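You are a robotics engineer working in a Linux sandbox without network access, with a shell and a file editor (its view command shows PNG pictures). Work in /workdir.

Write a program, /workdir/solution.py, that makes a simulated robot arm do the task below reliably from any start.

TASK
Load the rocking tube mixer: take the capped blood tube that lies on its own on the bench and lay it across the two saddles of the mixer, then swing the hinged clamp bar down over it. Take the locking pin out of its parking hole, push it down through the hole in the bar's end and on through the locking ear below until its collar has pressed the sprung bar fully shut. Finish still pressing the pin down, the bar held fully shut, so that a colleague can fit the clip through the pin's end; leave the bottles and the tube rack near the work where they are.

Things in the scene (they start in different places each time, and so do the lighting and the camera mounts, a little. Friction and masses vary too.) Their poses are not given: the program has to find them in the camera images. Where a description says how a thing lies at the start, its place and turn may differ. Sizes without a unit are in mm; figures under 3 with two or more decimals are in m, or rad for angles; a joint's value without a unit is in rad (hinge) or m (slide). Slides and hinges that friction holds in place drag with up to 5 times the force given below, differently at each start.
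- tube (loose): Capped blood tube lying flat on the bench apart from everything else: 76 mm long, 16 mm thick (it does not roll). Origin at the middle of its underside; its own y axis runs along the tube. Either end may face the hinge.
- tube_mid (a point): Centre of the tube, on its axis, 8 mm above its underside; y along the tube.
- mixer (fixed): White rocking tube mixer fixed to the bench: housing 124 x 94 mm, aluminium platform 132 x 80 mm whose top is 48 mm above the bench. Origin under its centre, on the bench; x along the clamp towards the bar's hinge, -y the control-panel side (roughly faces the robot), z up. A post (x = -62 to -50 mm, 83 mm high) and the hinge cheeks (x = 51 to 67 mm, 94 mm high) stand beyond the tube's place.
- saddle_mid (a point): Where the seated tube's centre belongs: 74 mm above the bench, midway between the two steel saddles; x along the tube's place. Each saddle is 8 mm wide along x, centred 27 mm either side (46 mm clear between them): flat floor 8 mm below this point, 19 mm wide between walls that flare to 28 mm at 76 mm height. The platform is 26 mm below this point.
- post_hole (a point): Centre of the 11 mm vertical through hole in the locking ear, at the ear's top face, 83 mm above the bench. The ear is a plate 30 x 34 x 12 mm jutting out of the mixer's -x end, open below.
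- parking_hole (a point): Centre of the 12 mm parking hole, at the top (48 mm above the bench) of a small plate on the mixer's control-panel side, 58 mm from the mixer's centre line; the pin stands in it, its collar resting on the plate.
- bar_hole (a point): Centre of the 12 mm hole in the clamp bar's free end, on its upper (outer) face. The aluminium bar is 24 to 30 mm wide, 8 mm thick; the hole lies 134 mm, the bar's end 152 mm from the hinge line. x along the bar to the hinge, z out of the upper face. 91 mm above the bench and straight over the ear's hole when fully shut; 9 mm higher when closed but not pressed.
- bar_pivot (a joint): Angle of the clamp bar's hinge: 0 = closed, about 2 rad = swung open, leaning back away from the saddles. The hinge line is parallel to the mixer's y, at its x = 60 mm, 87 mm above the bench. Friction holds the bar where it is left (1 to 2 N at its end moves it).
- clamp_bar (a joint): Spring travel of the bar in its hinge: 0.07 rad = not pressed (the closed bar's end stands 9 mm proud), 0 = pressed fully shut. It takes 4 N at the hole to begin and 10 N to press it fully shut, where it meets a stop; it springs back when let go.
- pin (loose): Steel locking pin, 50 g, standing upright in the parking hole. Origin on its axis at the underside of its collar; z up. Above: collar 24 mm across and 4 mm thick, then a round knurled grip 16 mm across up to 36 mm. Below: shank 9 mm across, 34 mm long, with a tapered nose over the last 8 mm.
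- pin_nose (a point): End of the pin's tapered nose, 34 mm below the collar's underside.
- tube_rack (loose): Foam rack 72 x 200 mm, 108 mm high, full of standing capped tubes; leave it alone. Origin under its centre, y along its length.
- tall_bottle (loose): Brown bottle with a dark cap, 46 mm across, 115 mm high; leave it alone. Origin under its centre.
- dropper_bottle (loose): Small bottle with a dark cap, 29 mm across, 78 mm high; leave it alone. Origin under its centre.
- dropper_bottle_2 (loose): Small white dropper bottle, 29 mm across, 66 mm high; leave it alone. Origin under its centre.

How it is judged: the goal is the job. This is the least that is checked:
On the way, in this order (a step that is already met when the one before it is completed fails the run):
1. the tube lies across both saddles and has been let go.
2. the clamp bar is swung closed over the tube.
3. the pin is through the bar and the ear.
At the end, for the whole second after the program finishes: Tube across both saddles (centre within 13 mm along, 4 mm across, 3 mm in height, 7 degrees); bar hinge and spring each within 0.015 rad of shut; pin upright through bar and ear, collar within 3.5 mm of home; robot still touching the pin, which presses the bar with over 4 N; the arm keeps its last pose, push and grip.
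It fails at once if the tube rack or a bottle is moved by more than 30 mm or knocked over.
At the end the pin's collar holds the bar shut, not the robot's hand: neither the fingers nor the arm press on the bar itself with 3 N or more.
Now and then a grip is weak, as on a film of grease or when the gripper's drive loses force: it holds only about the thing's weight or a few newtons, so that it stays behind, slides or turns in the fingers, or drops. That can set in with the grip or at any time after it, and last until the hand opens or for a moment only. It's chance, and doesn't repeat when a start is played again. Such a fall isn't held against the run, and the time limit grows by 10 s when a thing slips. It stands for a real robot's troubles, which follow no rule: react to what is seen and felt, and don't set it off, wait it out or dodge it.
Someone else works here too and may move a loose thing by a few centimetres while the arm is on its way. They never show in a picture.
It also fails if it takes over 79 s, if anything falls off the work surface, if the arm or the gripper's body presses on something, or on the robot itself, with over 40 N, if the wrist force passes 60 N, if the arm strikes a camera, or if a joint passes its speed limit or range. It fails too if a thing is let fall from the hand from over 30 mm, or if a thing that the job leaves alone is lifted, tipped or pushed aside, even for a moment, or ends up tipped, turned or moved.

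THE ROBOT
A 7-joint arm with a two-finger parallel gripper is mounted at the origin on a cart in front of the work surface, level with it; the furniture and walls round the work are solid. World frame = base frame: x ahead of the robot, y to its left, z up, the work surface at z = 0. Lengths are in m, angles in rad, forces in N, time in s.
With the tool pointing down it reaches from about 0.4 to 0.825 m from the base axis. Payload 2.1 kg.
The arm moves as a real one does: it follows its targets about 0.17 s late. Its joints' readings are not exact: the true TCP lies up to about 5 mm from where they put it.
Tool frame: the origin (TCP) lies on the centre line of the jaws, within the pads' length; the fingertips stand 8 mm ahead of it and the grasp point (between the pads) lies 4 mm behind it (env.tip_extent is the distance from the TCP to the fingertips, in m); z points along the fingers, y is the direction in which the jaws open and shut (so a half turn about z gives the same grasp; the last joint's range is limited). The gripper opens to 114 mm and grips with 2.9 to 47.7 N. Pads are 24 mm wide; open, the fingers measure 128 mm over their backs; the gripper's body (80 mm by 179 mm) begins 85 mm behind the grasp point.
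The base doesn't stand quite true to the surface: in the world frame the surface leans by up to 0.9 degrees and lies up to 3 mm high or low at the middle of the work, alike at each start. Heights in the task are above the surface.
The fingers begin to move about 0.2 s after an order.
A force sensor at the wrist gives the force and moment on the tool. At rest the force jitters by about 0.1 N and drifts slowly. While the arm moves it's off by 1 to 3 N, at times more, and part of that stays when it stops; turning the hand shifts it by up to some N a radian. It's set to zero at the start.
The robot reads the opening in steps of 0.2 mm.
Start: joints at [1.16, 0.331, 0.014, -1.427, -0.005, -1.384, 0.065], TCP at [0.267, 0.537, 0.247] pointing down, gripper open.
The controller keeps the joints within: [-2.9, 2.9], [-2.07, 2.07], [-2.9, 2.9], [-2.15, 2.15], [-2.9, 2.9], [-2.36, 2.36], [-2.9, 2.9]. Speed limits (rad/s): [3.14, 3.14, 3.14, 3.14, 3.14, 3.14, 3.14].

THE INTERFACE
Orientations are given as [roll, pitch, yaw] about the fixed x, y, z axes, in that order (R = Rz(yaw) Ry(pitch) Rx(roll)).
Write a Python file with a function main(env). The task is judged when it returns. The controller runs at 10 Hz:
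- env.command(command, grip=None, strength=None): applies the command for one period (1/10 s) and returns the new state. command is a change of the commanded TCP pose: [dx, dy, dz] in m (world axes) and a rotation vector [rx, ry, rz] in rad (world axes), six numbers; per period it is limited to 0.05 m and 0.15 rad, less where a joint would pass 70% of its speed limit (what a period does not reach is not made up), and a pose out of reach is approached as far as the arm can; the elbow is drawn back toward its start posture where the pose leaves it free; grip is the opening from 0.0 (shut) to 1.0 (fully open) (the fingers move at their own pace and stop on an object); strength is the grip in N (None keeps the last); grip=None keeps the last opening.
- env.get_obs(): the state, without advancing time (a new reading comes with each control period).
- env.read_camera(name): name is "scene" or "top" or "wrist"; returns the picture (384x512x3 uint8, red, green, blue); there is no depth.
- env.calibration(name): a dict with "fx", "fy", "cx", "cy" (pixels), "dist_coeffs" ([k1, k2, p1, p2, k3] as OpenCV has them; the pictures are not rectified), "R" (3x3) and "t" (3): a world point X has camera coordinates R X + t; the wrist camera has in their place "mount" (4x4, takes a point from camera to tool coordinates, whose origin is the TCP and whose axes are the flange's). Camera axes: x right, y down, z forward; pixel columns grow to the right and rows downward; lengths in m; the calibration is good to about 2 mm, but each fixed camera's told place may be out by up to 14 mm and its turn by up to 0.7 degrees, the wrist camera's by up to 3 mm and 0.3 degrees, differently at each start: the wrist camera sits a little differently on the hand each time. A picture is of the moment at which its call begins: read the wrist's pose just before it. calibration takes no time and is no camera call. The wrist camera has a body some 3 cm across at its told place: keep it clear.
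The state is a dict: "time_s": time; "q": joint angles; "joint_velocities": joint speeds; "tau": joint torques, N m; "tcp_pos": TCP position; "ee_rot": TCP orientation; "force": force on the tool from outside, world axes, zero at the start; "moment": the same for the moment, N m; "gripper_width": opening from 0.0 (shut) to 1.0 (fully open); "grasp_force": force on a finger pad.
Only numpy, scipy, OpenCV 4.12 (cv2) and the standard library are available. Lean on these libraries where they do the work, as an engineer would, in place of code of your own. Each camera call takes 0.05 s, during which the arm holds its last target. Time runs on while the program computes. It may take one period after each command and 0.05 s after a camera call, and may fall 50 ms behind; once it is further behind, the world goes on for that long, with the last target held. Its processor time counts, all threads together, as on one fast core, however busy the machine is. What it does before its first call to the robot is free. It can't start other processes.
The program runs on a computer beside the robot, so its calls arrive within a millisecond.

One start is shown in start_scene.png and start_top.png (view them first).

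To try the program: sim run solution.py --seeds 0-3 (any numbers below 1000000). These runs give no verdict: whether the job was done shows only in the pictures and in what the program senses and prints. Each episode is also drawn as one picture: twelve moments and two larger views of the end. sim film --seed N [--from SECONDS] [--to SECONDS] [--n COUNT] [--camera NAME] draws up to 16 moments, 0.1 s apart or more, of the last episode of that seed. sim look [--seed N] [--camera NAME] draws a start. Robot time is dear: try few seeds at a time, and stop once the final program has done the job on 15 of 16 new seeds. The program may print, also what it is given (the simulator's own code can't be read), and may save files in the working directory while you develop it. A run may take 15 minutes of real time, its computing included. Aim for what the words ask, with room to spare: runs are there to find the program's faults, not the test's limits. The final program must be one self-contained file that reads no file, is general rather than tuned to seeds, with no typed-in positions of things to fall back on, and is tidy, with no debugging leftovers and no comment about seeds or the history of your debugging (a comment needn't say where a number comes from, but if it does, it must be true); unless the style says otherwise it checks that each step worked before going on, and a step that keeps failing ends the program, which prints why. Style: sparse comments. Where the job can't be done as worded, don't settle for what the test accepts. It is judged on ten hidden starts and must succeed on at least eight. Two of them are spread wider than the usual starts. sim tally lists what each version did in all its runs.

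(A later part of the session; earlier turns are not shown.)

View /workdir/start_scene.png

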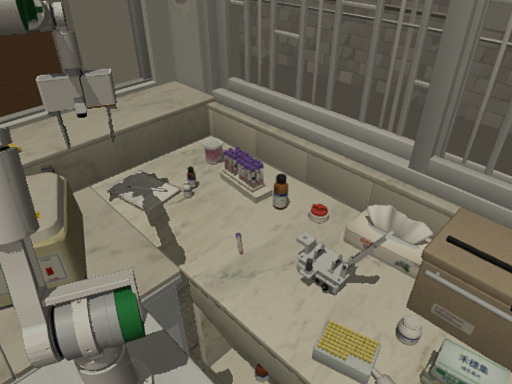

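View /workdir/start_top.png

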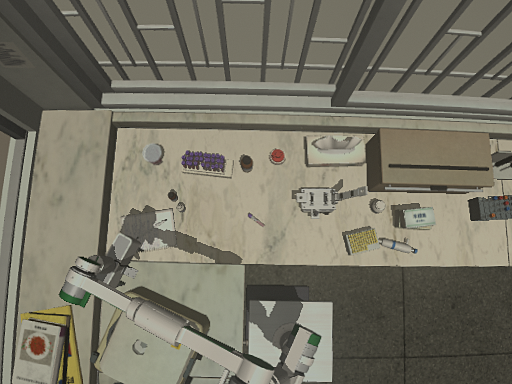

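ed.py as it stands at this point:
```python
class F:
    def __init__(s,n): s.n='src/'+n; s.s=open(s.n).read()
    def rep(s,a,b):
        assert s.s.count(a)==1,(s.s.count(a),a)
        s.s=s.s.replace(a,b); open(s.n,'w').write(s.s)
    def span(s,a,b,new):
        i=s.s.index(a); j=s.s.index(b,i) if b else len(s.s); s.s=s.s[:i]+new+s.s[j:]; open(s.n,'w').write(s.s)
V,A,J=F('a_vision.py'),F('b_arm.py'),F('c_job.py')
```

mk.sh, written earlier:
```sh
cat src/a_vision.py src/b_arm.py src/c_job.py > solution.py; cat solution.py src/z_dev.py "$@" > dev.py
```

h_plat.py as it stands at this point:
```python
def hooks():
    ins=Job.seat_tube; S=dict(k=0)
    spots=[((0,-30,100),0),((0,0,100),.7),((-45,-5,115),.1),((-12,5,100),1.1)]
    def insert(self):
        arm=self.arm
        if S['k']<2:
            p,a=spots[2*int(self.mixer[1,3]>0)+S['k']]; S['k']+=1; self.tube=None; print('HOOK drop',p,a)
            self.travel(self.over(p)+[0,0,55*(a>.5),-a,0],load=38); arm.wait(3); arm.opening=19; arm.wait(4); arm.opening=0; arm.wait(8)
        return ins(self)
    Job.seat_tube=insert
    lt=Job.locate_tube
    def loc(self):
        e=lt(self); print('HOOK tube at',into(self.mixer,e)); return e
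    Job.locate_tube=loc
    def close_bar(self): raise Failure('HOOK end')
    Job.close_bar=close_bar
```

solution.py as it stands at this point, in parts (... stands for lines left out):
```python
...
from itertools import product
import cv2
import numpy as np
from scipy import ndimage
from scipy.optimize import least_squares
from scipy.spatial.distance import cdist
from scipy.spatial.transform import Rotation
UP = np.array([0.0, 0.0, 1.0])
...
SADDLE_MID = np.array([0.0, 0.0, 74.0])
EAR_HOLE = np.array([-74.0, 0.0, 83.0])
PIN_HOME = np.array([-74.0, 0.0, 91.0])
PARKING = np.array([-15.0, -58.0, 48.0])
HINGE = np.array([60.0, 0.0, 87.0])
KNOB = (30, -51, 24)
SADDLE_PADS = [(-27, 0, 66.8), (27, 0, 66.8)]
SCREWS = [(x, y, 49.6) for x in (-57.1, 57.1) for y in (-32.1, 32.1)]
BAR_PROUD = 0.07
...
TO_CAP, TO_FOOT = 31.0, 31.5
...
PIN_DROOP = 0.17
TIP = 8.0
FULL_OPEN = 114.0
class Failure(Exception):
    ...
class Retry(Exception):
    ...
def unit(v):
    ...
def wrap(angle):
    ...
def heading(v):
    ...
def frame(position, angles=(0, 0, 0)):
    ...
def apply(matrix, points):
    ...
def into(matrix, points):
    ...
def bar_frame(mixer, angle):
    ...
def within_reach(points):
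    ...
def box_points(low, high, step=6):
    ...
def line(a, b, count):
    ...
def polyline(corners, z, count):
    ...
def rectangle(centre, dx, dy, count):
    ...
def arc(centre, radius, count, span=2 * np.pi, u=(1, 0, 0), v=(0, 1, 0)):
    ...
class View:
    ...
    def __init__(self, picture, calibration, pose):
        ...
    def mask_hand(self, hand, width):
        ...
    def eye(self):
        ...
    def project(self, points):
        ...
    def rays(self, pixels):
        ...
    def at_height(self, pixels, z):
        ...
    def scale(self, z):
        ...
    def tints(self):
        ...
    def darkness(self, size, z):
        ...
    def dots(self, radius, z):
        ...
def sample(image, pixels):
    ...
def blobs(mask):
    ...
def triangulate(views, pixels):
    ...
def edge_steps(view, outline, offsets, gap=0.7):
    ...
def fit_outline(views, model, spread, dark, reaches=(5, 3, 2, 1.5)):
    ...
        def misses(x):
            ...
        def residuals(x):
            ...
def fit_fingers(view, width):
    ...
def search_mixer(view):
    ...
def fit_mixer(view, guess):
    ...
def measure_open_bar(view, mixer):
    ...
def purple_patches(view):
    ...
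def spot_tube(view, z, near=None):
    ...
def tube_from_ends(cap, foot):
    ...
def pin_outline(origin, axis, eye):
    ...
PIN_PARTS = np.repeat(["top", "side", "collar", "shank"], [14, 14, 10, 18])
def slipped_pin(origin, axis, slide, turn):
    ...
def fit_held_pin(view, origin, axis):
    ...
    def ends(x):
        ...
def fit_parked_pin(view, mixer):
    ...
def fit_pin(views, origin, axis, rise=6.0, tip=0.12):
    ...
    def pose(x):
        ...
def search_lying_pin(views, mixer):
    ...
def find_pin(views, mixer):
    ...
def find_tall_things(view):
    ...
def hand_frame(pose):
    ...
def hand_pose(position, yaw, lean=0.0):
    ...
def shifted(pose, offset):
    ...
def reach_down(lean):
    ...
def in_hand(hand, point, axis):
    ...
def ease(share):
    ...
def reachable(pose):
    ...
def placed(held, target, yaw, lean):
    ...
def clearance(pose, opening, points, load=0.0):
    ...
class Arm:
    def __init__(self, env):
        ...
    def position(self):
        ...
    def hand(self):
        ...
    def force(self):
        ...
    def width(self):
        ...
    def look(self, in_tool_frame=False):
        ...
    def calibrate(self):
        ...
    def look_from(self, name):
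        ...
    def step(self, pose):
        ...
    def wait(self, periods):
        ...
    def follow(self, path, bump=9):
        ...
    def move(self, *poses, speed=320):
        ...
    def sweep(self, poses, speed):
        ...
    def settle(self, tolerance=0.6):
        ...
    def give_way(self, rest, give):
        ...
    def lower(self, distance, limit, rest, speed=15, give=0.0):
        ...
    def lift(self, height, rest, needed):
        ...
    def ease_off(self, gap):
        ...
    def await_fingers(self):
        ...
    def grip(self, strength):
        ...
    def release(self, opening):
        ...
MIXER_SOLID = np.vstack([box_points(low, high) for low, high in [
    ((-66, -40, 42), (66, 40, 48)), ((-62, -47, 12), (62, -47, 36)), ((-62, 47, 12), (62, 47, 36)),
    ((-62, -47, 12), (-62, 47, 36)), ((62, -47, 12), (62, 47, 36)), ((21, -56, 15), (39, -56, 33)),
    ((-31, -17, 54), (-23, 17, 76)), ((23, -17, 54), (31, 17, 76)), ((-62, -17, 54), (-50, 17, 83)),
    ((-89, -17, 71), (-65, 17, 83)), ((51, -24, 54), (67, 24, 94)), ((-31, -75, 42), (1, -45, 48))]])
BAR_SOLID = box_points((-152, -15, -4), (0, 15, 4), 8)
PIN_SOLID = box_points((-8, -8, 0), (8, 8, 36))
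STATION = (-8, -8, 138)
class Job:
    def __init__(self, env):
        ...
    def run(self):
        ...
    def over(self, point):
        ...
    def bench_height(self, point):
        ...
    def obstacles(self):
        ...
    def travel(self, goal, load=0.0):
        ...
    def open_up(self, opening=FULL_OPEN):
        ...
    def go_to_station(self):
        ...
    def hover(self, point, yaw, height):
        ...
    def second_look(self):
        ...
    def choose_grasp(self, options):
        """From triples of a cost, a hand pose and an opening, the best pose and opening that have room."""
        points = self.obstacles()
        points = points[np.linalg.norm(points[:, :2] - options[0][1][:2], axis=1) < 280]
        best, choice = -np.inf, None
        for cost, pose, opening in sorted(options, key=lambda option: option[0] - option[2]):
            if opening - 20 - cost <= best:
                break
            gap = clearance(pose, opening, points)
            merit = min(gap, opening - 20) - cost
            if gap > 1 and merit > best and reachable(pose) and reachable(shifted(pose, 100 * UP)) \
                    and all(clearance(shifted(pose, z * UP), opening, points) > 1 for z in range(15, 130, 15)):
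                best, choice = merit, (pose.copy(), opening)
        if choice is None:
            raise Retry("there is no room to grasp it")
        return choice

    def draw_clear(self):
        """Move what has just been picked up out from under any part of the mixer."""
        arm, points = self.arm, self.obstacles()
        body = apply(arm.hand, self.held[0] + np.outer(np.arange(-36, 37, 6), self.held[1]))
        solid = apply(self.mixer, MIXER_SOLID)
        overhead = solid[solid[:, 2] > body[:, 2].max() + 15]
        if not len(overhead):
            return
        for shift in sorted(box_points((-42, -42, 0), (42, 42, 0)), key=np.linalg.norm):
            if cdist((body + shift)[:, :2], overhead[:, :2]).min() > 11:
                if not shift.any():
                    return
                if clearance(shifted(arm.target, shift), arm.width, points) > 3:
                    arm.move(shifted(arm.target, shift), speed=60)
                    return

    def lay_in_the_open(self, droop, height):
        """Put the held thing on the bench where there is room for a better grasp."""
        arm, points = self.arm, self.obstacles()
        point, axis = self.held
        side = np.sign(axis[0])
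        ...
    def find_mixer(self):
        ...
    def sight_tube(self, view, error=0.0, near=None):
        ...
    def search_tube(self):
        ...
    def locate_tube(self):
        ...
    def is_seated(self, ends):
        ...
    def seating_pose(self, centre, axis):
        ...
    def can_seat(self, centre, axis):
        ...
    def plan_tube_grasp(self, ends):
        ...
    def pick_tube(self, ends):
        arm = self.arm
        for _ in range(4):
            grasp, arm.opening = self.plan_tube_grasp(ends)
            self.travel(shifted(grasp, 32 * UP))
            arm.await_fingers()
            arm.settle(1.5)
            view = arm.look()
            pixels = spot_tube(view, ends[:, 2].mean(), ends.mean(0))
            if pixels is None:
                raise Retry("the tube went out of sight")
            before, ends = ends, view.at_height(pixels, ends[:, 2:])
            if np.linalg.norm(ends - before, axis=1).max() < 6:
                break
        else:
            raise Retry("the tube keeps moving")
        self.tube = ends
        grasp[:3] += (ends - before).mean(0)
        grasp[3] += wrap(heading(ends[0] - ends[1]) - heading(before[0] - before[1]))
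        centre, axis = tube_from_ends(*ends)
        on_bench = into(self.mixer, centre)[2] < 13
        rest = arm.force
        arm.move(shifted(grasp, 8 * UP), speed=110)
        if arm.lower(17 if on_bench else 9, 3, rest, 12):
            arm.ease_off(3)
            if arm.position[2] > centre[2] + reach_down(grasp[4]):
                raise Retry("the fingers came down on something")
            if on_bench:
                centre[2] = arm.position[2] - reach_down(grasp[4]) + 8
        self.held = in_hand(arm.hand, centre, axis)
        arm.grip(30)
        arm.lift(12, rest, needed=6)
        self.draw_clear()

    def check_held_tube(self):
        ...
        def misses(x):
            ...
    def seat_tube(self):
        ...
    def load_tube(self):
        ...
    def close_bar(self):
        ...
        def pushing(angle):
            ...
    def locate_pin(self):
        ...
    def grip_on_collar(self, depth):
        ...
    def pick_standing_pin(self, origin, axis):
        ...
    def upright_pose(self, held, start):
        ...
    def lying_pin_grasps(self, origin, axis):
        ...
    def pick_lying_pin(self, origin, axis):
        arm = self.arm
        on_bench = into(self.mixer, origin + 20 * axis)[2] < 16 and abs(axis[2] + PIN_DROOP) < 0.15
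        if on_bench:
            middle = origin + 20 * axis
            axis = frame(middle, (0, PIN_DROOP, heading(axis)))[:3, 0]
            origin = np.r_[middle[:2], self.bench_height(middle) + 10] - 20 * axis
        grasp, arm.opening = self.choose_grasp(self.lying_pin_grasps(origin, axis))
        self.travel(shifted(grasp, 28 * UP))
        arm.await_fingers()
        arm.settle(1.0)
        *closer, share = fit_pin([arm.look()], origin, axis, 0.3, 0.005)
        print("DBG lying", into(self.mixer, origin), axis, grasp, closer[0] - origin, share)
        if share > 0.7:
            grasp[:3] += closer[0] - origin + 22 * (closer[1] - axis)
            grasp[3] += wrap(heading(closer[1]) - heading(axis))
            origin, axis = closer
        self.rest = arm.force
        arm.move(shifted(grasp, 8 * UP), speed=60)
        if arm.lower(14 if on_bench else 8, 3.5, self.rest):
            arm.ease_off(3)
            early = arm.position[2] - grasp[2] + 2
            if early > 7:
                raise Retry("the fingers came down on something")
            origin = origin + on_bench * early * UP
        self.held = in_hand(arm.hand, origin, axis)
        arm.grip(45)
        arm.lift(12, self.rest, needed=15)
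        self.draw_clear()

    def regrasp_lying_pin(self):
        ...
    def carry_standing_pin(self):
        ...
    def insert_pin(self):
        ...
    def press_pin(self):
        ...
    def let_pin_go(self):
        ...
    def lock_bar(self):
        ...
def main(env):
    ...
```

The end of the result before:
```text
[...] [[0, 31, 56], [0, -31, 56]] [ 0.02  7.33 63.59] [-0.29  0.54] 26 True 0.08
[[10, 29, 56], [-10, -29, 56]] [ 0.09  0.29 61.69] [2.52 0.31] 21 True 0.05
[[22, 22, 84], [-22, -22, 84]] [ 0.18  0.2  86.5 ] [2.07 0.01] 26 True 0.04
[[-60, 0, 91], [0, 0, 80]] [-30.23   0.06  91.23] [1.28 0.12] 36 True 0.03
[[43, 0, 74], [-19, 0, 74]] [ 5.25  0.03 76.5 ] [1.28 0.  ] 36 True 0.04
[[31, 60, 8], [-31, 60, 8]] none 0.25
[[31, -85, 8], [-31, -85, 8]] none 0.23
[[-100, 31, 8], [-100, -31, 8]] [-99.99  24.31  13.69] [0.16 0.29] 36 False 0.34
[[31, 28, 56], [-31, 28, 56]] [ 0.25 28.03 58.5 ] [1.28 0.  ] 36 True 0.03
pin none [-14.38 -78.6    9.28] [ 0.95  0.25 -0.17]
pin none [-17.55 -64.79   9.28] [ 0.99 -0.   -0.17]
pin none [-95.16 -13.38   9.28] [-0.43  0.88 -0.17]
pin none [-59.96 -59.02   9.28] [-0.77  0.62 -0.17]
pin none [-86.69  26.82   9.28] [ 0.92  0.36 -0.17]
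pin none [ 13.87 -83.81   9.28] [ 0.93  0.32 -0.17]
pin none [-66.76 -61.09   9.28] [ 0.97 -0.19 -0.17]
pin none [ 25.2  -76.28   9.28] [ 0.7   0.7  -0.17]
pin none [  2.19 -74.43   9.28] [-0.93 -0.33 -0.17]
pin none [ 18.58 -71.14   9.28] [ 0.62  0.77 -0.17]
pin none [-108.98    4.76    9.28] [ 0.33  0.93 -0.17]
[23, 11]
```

```bash
cd /workdir; python3 - <<'E'
from ed import *
J.rep('''        if choice is None:
            raise Retry("there is no room to grasp it")
        return choice
''','''        return choice

    def drag_into_the_open(self, spots):
        """Press the shut fingertips on one of the spots of a thing wedged in by the mixer, and pull."""
        arm = self.arm
        local = into(self.mixer, spots.mean(0)) * (1, 1, 0)
        outward = local - np.clip(local, (-30, 0, 0), (30, 0, 0))
        pull = 45 * self.mixer[:3, :3] @ unit(unit(outward) - (0.6, 0, 0))
        options = [(abs(lean) + 0.2 * abs(turn) + 0.3 * rank,
                    hand_pose(spot + (8 + reach_down(lean)) * UP, arm.target[3] + turn, lean), 0.0)
                   for (rank, spot), turn, lean in product(enumerate(spots), np.arange(-6, 7) * np.pi / 6,
                                                           (0, 0.45, -0.45, 0.9, -0.9))]
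        choice = self.choose_grasp([option for option in options if reachable(shifted(option[1], pull))])
        if choice is None:
            raise Retry("there is no room to reach it")
        pose, arm.opening = choice
        arm.await_fingers()
        self.travel(shifted(pose, 10 * UP))
        arm.settle(1.5)
        arm.lower(18, 2, arm.force, 10)
        arm.sweep([shifted(arm.target, pull)], speed=40)
        raise Retry("there was no room to grasp it, so it was dragged out")
''')
J.rep("the best pose and opening that have room.","the best pose and opening with room, or None.")
J.rep("            grasp, arm.opening = self.plan_tube_grasp(ends)\n",'''            choice = self.plan_tube_grasp(ends)
            if choice is None:
                self.drag_into_the_open(np.array([ends.mean(0), *ends]))
            grasp, arm.opening = choice
''')
J.rep("        grasp, arm.opening = self.choose_grasp(self.lying_pin_grasps(origin, axis))\n",'''        choice = self.choose_grasp(self.lying_pin_grasps(origin, axis))
        if choice is None:
            self.drag_into_the_open(origin + np.outer((18, 30, -15), axis))
        grasp, arm.opening = choice
''')
E
cat > h_side.py <<'E'
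def hooks():
    ins=Job.seat_tube; S=dict(k=0,p=0)
    def drop(self,p):
        arm=self.arm; print('HOOK drop',p)
        self.travel(self.over(p),load=50); arm.wait(3); arm.opening=19; arm.wait(4); arm.opening=0; arm.wait(8)
    def insert(self):
        if S['k']<1:
            S['k']+=1; self.tube=None; drop(self,(0,64,40) if self.mixer[1,3]>0 else (-45,-5,115))
        return ins(self)
    Job.seat_tube=insert
    lt=Job.locate_tube
    def loc(self):
        e=lt(self); print('HOOK tube at',into(self.mixer,e)); return e
    Job.locate_tube=loc
    def close_bar(self): raise Failure('HOOK end')
    Job.close_bar=close_bar
E
sed -i 's/(0,64,40)/(-5,66,45)/' h_side.py
cat > h_pin.py <<'E'
def hooks():
    ins=Job.insert_pin; S=dict(k=0)
    def insert(self):
        arm=self.arm
        if S['k']<1:
            S['k']+=1; p=[(-28,-46,155),(-42,-32,160),(-22,-52,140)][int(abs(self.arm.env.calibration('top')['t'][0])*1e6)%3]; print('HOOK drop',p)
            arm.move(self.over(p)); arm.wait(3); arm.opening=19; arm.wait(4); arm.opening=0; arm.wait(8)
        return ins(self)
    Job.insert_pin=insert
    def load_tube(self): pass
    Job.load_tube=load_tube
E
sh mk.sh h_side.py; sim run dev.py --seeds 21-22; sh mk.sh h_pin.py; sim run dev.py --seeds 24-26
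```

```text
seed 21: ran (47.1 s, 0.25 s of it while the program computed)
  peaks (forces smoothed over 0.04 s; joint_speed as a share of its limit): {'wrist_N': 10.33, 'joint_speed': 0.72}
  printed:
    tag 78ce
    5.5 find mixer: done
    7.5 HOOK tube at [[-408.29  -67.14    7.8 ] [-434.81 -124.18    8.19]]
    11.3 HOOK drop (-45, -5, 115)
    15.0 load tube: it slipped out of the fingers
    20.4 HOOK tube at [[ 14.1    8.01  62.03] [-41.81  -9.07  91.96]]
    30.6 load tube: the tube was laid down for a better grasp
    35.5 HOOK tube at [[-216.3   -25.17    8.15] [-160.4     2.57    7.85]]
    42.5 DBG tube in hand 0.4082748281647874 -0.01604949306856095 14.843896424167694 29.952986240386963
    45.8 DBG seated [[-29.97  -0.65  74.08] [ 33.32  -0.51  73.92]]
    45.8 load tube: done
    45.8 Stopped: HOOK end
seed 22: ran (42.73 s, 0.23 s of it while the program computed)
  peaks (forces smoothed over 0.04 s; joint_speed as a share of its limit): {'wrist_N': 16.51, 'joint_speed': 0.36}
  printed:
    tag 2597
    4.8 find mixer: done
    6.4 HOOK tube at [[-185.22 -130.91    8.25] [-146.73  -82.66    7.74]]
    10.2 HOOK drop (-5, 66, 45)
    13.8 load tube: it slipped out of the fingers
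    19.9 HOOK tube at [[-36.88  64.19   8.06] [ 24.76  64.31   7.94]]
    25.0 load tube: there was no room to grasp it, so it was dragged out
    31.4 HOOK tube at [[-52.74  99.63   8.07] [  9.03 101.33   7.93]]
    38.0 DBG tube in hand 2.0763828957796155 -0.014767538490886158 14.843896424167694 29.93209719657898
    41.4 DBG seated [[-29.85  -0.69  74.07] [ 33.38  -0.33  73.93]]
    41.4 load tube: done
    41.4 Stopped: HOOK end
seed 21 drawn, picture: /workdir/pics/film_29_21.png
seed 22 drawn, picture: /workdir/pics/film_29_22.png
2 run
seed 24: ran (49.02 s, 1.97 s of it while the program computed)
  peaks (forces smoothed over 0.04 s; joint_speed as a share of its limit): {'wrist_N': 24.0, 'joint_speed': 0.66}; upsets: ['tube was moved 35 mm at 1.9 s']
  printed:
    tag b56f
    4.8 find mixer: done
    4.8 load tube: done
    10.8 DBG bar 1.9400000000000004 True 1.2740610141998303
    11.3 close bar: done
    12.9 DBG pin [-15.03 -58.09  48.  ] [-0.01 -0.    1.  ]
    16.2 DBG collar True -0.9431309663718253
    16.7 the grip fell to 7 N: gripping anew
    20.0 DBG held [-1.2  -0.05] [-0.96 -0.05] 39.97189307876397
    20.0 HOOK drop (-28, -46, 155)
    22.0 lock bar: it slipped out of the fingers
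    26.3 DBG fits [([-16.0, -57.0, 50.0], 0.32), ([-74.0, 2.0, 98.0], 0.13), ([-75.0, -0.0, 117.0], 0.11), ([26.0, -155.0, 19.0], 0.88), ([47.0, -45.0, 20.0], 0.43), ([36.0, -47.0, 54.0], 0.5), ([40.0, -27.0, 3.0], 0.41), ([56.0, -33.0, 6.0], 0.29)]
    26.3 DBG pin [  26.44 -155.37   18.64] [ 0.31 -0.91 -0.28]
    28.9 DBG lying [  25.99 -155.62   13.46] [ 0.32 -0.93 -0.17] [364.97  -7.27  11.03   1.9   -0.5 ] [-1.02  0.18  0.33] 0.8928571428571429
    37.2 DBG insert False 14.893256750714997 [0.55 0.58 2.79]
    42.0 DBG fits [([-15.0, -58.0, 50.0], 0.33), ([-72.0, 2.0, 102.0], 0.96), ([-72.0, 1.0, 102.0], 0.97)]
    42.0 DBG pin [-72.14   1.47 102.18] [-0.05 -0.05  1.  ]
    45.3 DBG collar True 1.9086381070347898
    47.7 pressing with 23 N, +0.3 mm from the expected height
    47.7 lock bar: done
seed 25: ran (33.09 s, 1.94 s of it while the program computed)
  peaks (forces smoothed over 0.04 s; joint_speed as a share of its limit): {'wrist_N': 19.19, 'joint_speed': 0.44}
  printed:
    tag a982
    5.3 find mixer: done
    5.3 load tube: done
    11.9 DBG bar 1.9700000000000004 True -0.09274215417225662
    12.4 close bar: done
    13.9 DBG pin [-14.98 -58.09  48.  ] [-0.01 -0.01  1.  ]
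    17.5 DBG collar True 0.18754366587501892
    20.0 DBG held [-2.07 -0.05] [-1.96 -0.05] 44.06636481631722
    20.0 HOOK drop (-28, -46, 155)
    22.0 lock bar: it slipped out of the fingers
    26.4 DBG fits [([-15.0, -58.0, 44.0], 0.22), ([-74.0, 2.0, 98.0], 0.17), ([-77.0, -1.0, 116.0], 0.09), ([-50.0, -109.0, 17.0], 0.83), ([-54.0, -150.0, 4.0], 0.6), ([94.0, -206.0, 8.0], 0.48), ([110.0, -198.0, 19.0], 0.5), ([60.0, -33.0, 16.0], 0.3)]
    26.4 DBG pin [ -50.06 -108.53   17.11] [-0.95  0.16 -0.26]
    29.6 DBG lying [ -49.99 -108.19   13.11] [-0.97  0.16 -0.17] [447.41 -78.05   8.54  -0.16   0.  ] [ 0.21 -1.13  0.1 ] 0.8571428571428571
    Traceback (most recent call last):
      File "/workdir/dev.py", line 1308, in main
        try: _main(r)
             ~~~~~^^^
      File "/workdir/dev.py", line 1286, in main
        Job(env).run()
        ~~~~~~~~~~~~^^
      File "/workdir/dev.py", line 710, in run
        step()
        ~~~~^^
      File "/workdir/dev.py", line 1270, in lock_bar
        self.pick_lying_pin(*self.lay_pin_in_the_open())
                             ^^^^^^^^^^^^^^^^^^^^^^^^
    AttributeError: 'Job' object has no attribute 'lay_pin_in_the_open'. Did you mean: 'lay_in_the_open'?
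seed 26: stopped at 48.38 s: the force at the wrist passed 60 N (48.38 s, 1.81 s of it while the program computed)
  peaks (forces smoothed over 0.04 s; joint_speed as a share of its limit): {'wrist_N': 60.34, 'joint_speed': 0.88}
  printed:
    tag b3a0
    4.8 find mixer: done
    4.8 load tube: done
    10.9 DBG bar 2.0900000000000007 True 1.9248862046400887
    11.4 close bar: done
    13.0 DBG pin [-15.02 -58.59  48.  ] [-0.  0.  1.]
    16.6 DBG collar True -0.8384130330591759
    19.1 DBG held [-2.45 -0.06] [-2.25 -0.06] 46.85723448637873
    19.1 HOOK drop (-22, -52, 140)
    21.1 lock bar: it slipped out of the fingers
    25.1 DBG fits [([-15.0, -57.0, 48.0], 0.29), ([-72.0, -0.0, 101.0], 0.18), ([-73.0, -0.0, 114.0], 0.16), ([1.0, -202.0, 16.0], 0.88), ([-131.0, 40.0, 9.0], 0.57), ([-5.0, -203.0, 9.0], 0.37), ([46.0, -45.0, 19.0], 0.38), ([82.0, -2.0, 2.0], 0.46)]
    25.1 DBG pin [   0.87 -202.27   15.76] [ 0.96 -0.28 -0.08]
    28.2 DBG lying [   0.86 -202.05   13.44] [ 0.95 -0.28 -0.17] [325.92 105.65  12.14  -0.28   0.5 ] [-0.77  1.45 -0.06] 0.5714285714285714
    35.7 DBG insert True 35.007004297304775 [-1.42  1.83 10.08]
    37.5 DBG insert True 34.85225229990846 [-1.27  2.29 12.71]
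    40.0 DBG insert False 13.725531441359024 [0.34 1.77 1.16]
    46.6 DBG fits [([-16.0, -58.0, 48.0], 0.36), ([-74.0, 0.0, 105.0], 0.88), ([-72.0, -3.0, 115.0], 0.45)]
    46.6 DBG pin [-73.87   0.47 105.02] [-0.09 -0.06  0.99]
seed 24 drawn, picture: /workdir/pics/film_32_24.png
seed 25 drawn, picture: /workdir/pics/film_32_25.png
seed 26 drawn, picture: /workdir/pics/film_32_26.png
3 run
```

```bash
cd /workdir; wc -l solution.py; python3 - <<'E'
import pickle,numpy as np
np.set_printoptions(precision=2,suppress=True,linewidth=200)
L=pickle.load(open('d/r_b3a0.pkl','rb'))['log'];p0=L[4]['tcp_pos']
for o in [o for o in L if o['time_s']>29][::4]+L[-4:]: print('%.1f'%o['time_s'],((o['cmd']+p0)*1e3).round(),(o['tcp_pos']*1e3).round(),o['ee_rot'],o['q'],o['force'].round())
E
```

```text
1288 solution.py
29.1 [326. 107.  13.] [326. 106.  16.] [ 3.14  0.5  -0.28] [ 0.29  0.43 -0.11 -1.99  0.28 -1.2   0.3 ] [0. 0. 0.]
29.5 [326. 107.   8.] [326. 106.  11.] [-3.14  0.5  -0.28] [ 0.29  0.44 -0.11 -1.99  0.28 -1.19  0.29] [ 1. -0.  5.]
29.9 [326. 107.  14.] [325. 105.  12.] [ 3.14  0.5  -0.28] [ 0.29  0.43 -0.11 -1.99  0.28 -1.19  0.3 ] [-0. -0. -0.]
30.3 [326. 107.  20.] [325. 105.  15.] [ 3.14  0.5  -0.28] [ 0.29  0.43 -0.11 -1.99  0.28 -1.2   0.3 ] [-0.  0. -1.]
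30.7 [326. 107.  62.] [326. 106.  37.] [ 3.14  0.5  -0.28] [ 0.3   0.39 -0.11 -1.98  0.27 -1.24  0.31] [ 0.  0. -1.]
31.1 [326. 107. 157.] [326. 106. 118.] [-3.14  0.5  -0.28] [ 0.31  0.27 -0.12 -1.91  0.25 -1.42  0.37] [-0.  0. -0.]
31.5 [340. 108. 190.] [332. 103. 185.] [ 3.14  0.45 -0.31] [ 0.31  0.16 -0.12 -1.85  0.22 -1.53  0.45] [-2. -0. -1.]
31.9 [381. 111. 190.] [363. 108. 191.] [ 3.14  0.17 -0.46] [ 0.39  0.02 -0.1  -1.93  0.12 -1.32  0.71] [ 1.  0. -0.]
32.3 [433. 116. 190.] [409. 105. 191.] [ 3.12 -0.26 -0.7 ] [ 0.52 -0.07  0.02 -2.06 -0.28 -1.1   1.36] [ 0. -0. -1.]
32.7 [482. 120. 190.] [460. 115. 190.] [ 3.13 -0.72 -0.92] [ 0.66  0.11  0.14 -2.09 -0.79 -1.21  2.11] [-0. -0. -0.]
33.1 [514. 122. 190.] [501. 122. 190.] [-3.14 -1.08 -1.11] [ 0.76  0.41  0.1  -1.95 -0.99 -1.5   2.45] [ 1.  0. -0.]
33.5 [519. 123. 186.] [518. 122. 190.] [-3.13 -1.23 -1.19] [ 0.81  0.55  0.03 -1.87 -1.03 -1.6   2.51] [-0. -0. -0.]
33.9 [519. 123. 160.] [520. 122. 166.] [-3.14 -1.24 -1.19] [ 0.85  0.6  -0.02 -1.86 -1.02 -1.57  2.54] [ 0. -1. -0.]
34.3 [519. 123. 160.] [519. 120. 160.] [ 3.14 -1.24 -1.18] [ 0.88  0.62 -0.06 -1.86 -1.   -1.54  2.54] [ 0. -0. -0.]
34.7 [519. 123. 156.] [519. 121. 159.] [-3.14 -1.24 -1.18] [ 0.91  0.63 -0.09 -1.85 -0.99 -1.53  2.53] [-0. -0. -0.]
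35.1 [519. 123. 147.] [520. 121. 153.] [ 3.13 -1.24 -1.17] [ 0.93  0.64 -0.13 -1.85 -0.98 -1.51  2.53] [-0. -0.  5.]
35.5 [519. 123. 138.] [521. 121. 148.] [ 3.14 -1.25 -1.17] [ 0.95  0.66 -0.15 -1.85 -0.98 -1.5   2.53] [-1.  1.  8.]
35.9 [519. 123. 148.] [521. 121. 145.] [ 3.14 -1.26 -1.18] [ 0.97  0.68 -0.18 -1.84 -0.97 -1.49  2.53] [-2.  2. 10.]
36.3 [520. 119. 158.] [520. 120. 156.] [ 3.14 -1.24 -1.18] [ 0.99  0.65 -0.2  -1.84 -0.95 -1.48  2.5 ] [ 0. -0. -1.]
36.7 [520. 119. 149.] [521. 117. 155.] [-3.13 -1.24 -1.19] [ 1.    0.66 -0.22 -1.84 -0.94 -1.47  2.5 ] [-0.  0.  2.]
37.1 [520. 119. 141.] [522. 118. 150.] [ 3.13 -1.25 -1.17] [ 1.01  0.68 -0.24 -1.84 -0.95 -1.46  2.5 ] [0. 1. 6.]
37.5 [520. 119. 132.] [522. 118. 145.] [ 3.14 -1.26 -1.17] [ 1.02  0.7  -0.25 -1.84 -0.94 -1.45  2.51] [-1.  2. 12.]
37.9 [520. 121. 160.] [521. 118. 152.] [ 3.14 -1.26 -1.18] [ 1.04  0.69 -0.27 -1.83 -0.93 -1.45  2.5 ] [ 0. -1.  5.]
38.3 [518. 126. 156.] [517. 125. 157.] [ 3.14 -1.24 -1.18] [ 1.05  0.67 -0.27 -1.82 -0.91 -1.45  2.48] [-0. -0. -0.]
38.7 [518. 126. 147.] [518. 124. 151.] [-3.14 -1.24 -1.19] [ 1.05  0.69 -0.28 -1.82 -0.91 -1.44  2.49] [ 0. -0. -0.]
39.1 [518. 126. 138.] [518. 125. 142.] [-3.14 -1.24 -1.19] [ 1.06  0.71 -0.29 -1.82 -0.9  -1.43  2.5 ] [0. 0. 0.]
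39.5 [518. 126. 130.] [518. 125. 134.] [-3.14 -1.24 -1.19] [ 1.06  0.72 -0.29 -1.82 -0.9  -1.42  2.51] [-0.  0. -0.]
39.9 [518. 126. 123.] [518. 125. 125.] [-3.14 -1.24 -1.18] [ 1.07  0.74 -0.3  -1.82 -0.89 -1.4   2.52] [ 0.  1. -0.]
40.3 [518. 126. 119.] [518. 125. 123.] [-3.14 -1.24 -1.19] [ 1.07  0.75 -0.3  -1.82 -0.89 -1.4   2.52] [0. 3. 4.]
40.7 [518. 126. 119.] [517. 120. 120.] [ 3.14 -1.24 -1.19] [ 1.07  0.75 -0.31 -1.82 -0.88 -1.4   2.52] [-1. -1.  3.]
41.1 [518. 126. 147.] [517. 124. 126.] [ 3.12 -1.24 -1.16] [ 1.08  0.74 -0.31 -1.82 -0.88 -1.4   2.5 ] [ 0. -0. -0.]
41.5 [518. 126. 165.] [518. 125. 163.] [-3.14 -1.24 -1.18] [ 1.09  0.69 -0.33 -1.81 -0.89 -1.44  2.45] [ 0. -0.  0.]
41.9 [513. 124. 165.] [516. 124. 166.] [-3.14 -1.2  -1.12] [ 1.11  0.63 -0.34 -1.87 -0.92 -1.37  2.44] [ 1. -0. -0.]
42.3 [503. 120. 165.] [509. 120. 167.] [-3.14 -1.07 -0.86] [ 1.17  0.43 -0.37 -2.08 -1.05 -1.15  2.39] [ 0. -0.  0.]
42.7 [490. 114. 165.] [478.  93. 118.] [ 2.96 -0.86 -0.55] [ 1.62  0.63 -0.98 -2.14 -0.61 -0.67  1.88] [3. 3. 1.]
43.1 [475. 108. 165.] [453.  73. 103.] [ 2.87 -0.7  -0.35] [ 1.73  0.86 -1.26 -2.15  0.14 -0.53  1.  ] [-0. -0.  0.]
43.5 [461. 102. 165.] [435.  59.  99.] [ 2.79 -0.57 -0.13] [ 1.7   1.07 -1.47 -2.15  0.8  -0.64  0.13] [0. 0. 0.]
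43.9 [450.  97. 165.] [431.  51. 102.] [ 2.68 -0.44  0.17] [ 1.57  1.39 -1.7  -2.15  1.29 -0.96 -0.64] [ 0. -1.  0.]
44.3 [444.  94. 165.] [438.  57. 108.] [ 2.59 -0.32  0.48] [ 1.56  1.39 -1.72 -2.15  1.33 -0.97 -0.99] [ 0. -0. -0.]
44.7 [443.  94. 165.] [443.  58. 113.] [ 2.56 -0.29  0.57] [ 1.56  1.38 -1.72 -2.15  1.33 -0.95 -1.09] [ 0. -0.  0.]
45.1 [443.  94. 180.] [443.  56. 116.] [ 2.55 -0.29  0.57] [ 1.56  1.38 -1.73 -2.15  1.33 -0.95 -1.09] [-0. -0. -0.]
45.5 [454.  66. 204.] [448.  49. 150.] [ 2.55 -0.29  0.58] [ 1.54  1.33 -1.79 -2.12  1.27 -0.98 -1.11] [ 0. -0.  0.]
45.9 [461.  51. 204.] [461.  14. 154.] [ 2.55 -0.29  0.57] [ 1.46  1.27 -1.77 -2.12  1.28 -0.93 -1.19] [ 0. -0.  0.]
46.3 [461.  51. 204.] [462.  14. 153.] [ 2.55 -0.29  0.57] [ 1.46  1.27 -1.77 -2.11  1.28 -0.93 -1.2 ] [ 0.  0. -0.]
47.0 [494.  90. 204.] [478.  33. 154.] [ 2.56 -0.29  0.58] [ 1.45  1.29 -1.76 -2.07  1.28 -0.95 -1.15] [ 1. -1. -0.]
47.4 [519. 118. 181.] [516.  77. 146.] [ 2.56 -0.29  0.58] [ 1.44  1.34 -1.73 -1.96  1.27 -0.98 -1.03] [ 0. -0.  1.]
47.8 [519. 118. 165.] [521.  81. 117.] [ 2.55 -0.29  0.58] [ 1.45  1.34 -1.65 -1.97  1.28 -0.9  -1.  ] [-1.  0.  5.]
48.2 [519. 118. 139.] [523.  81. 111.] [ 2.54 -0.29  0.58] [ 1.46  1.33 -1.63 -1.98  1.28 -0.87 -0.99] [-6.  5. 17.]
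48.1 [519. 118. 151.] [522.  81. 115.] [ 2.54 -0.29  0.59] [ 1.46  1.33 -1.64 -1.98  1.27 -0.88 -1.  ] [-2.  2.  9.]
48.2 [519. 118. 139.] [523.  81. 111.] [ 2.54 -0.29  0.58] [ 1.46  1.33 -1.63 -1.98  1.28 -0.87 -0.99] [-6.  5. 17.]
48.3 [519. 118. 129.] [523.  81. 110.] [ 2.53 -0.29  0.59] [ 1.46  1.33 -1.62 -1.98  1.28 -0.85 -1.  ] [-17.  11.  31.]
48.4 [519. 118. 122.] [524.  81. 109.] [ 2.52 -0.3   0.6 ] [ 1.47  1.34 -1.62 -1.99  1.29 -0.84 -1.01] [-34.  17.  53.]
```

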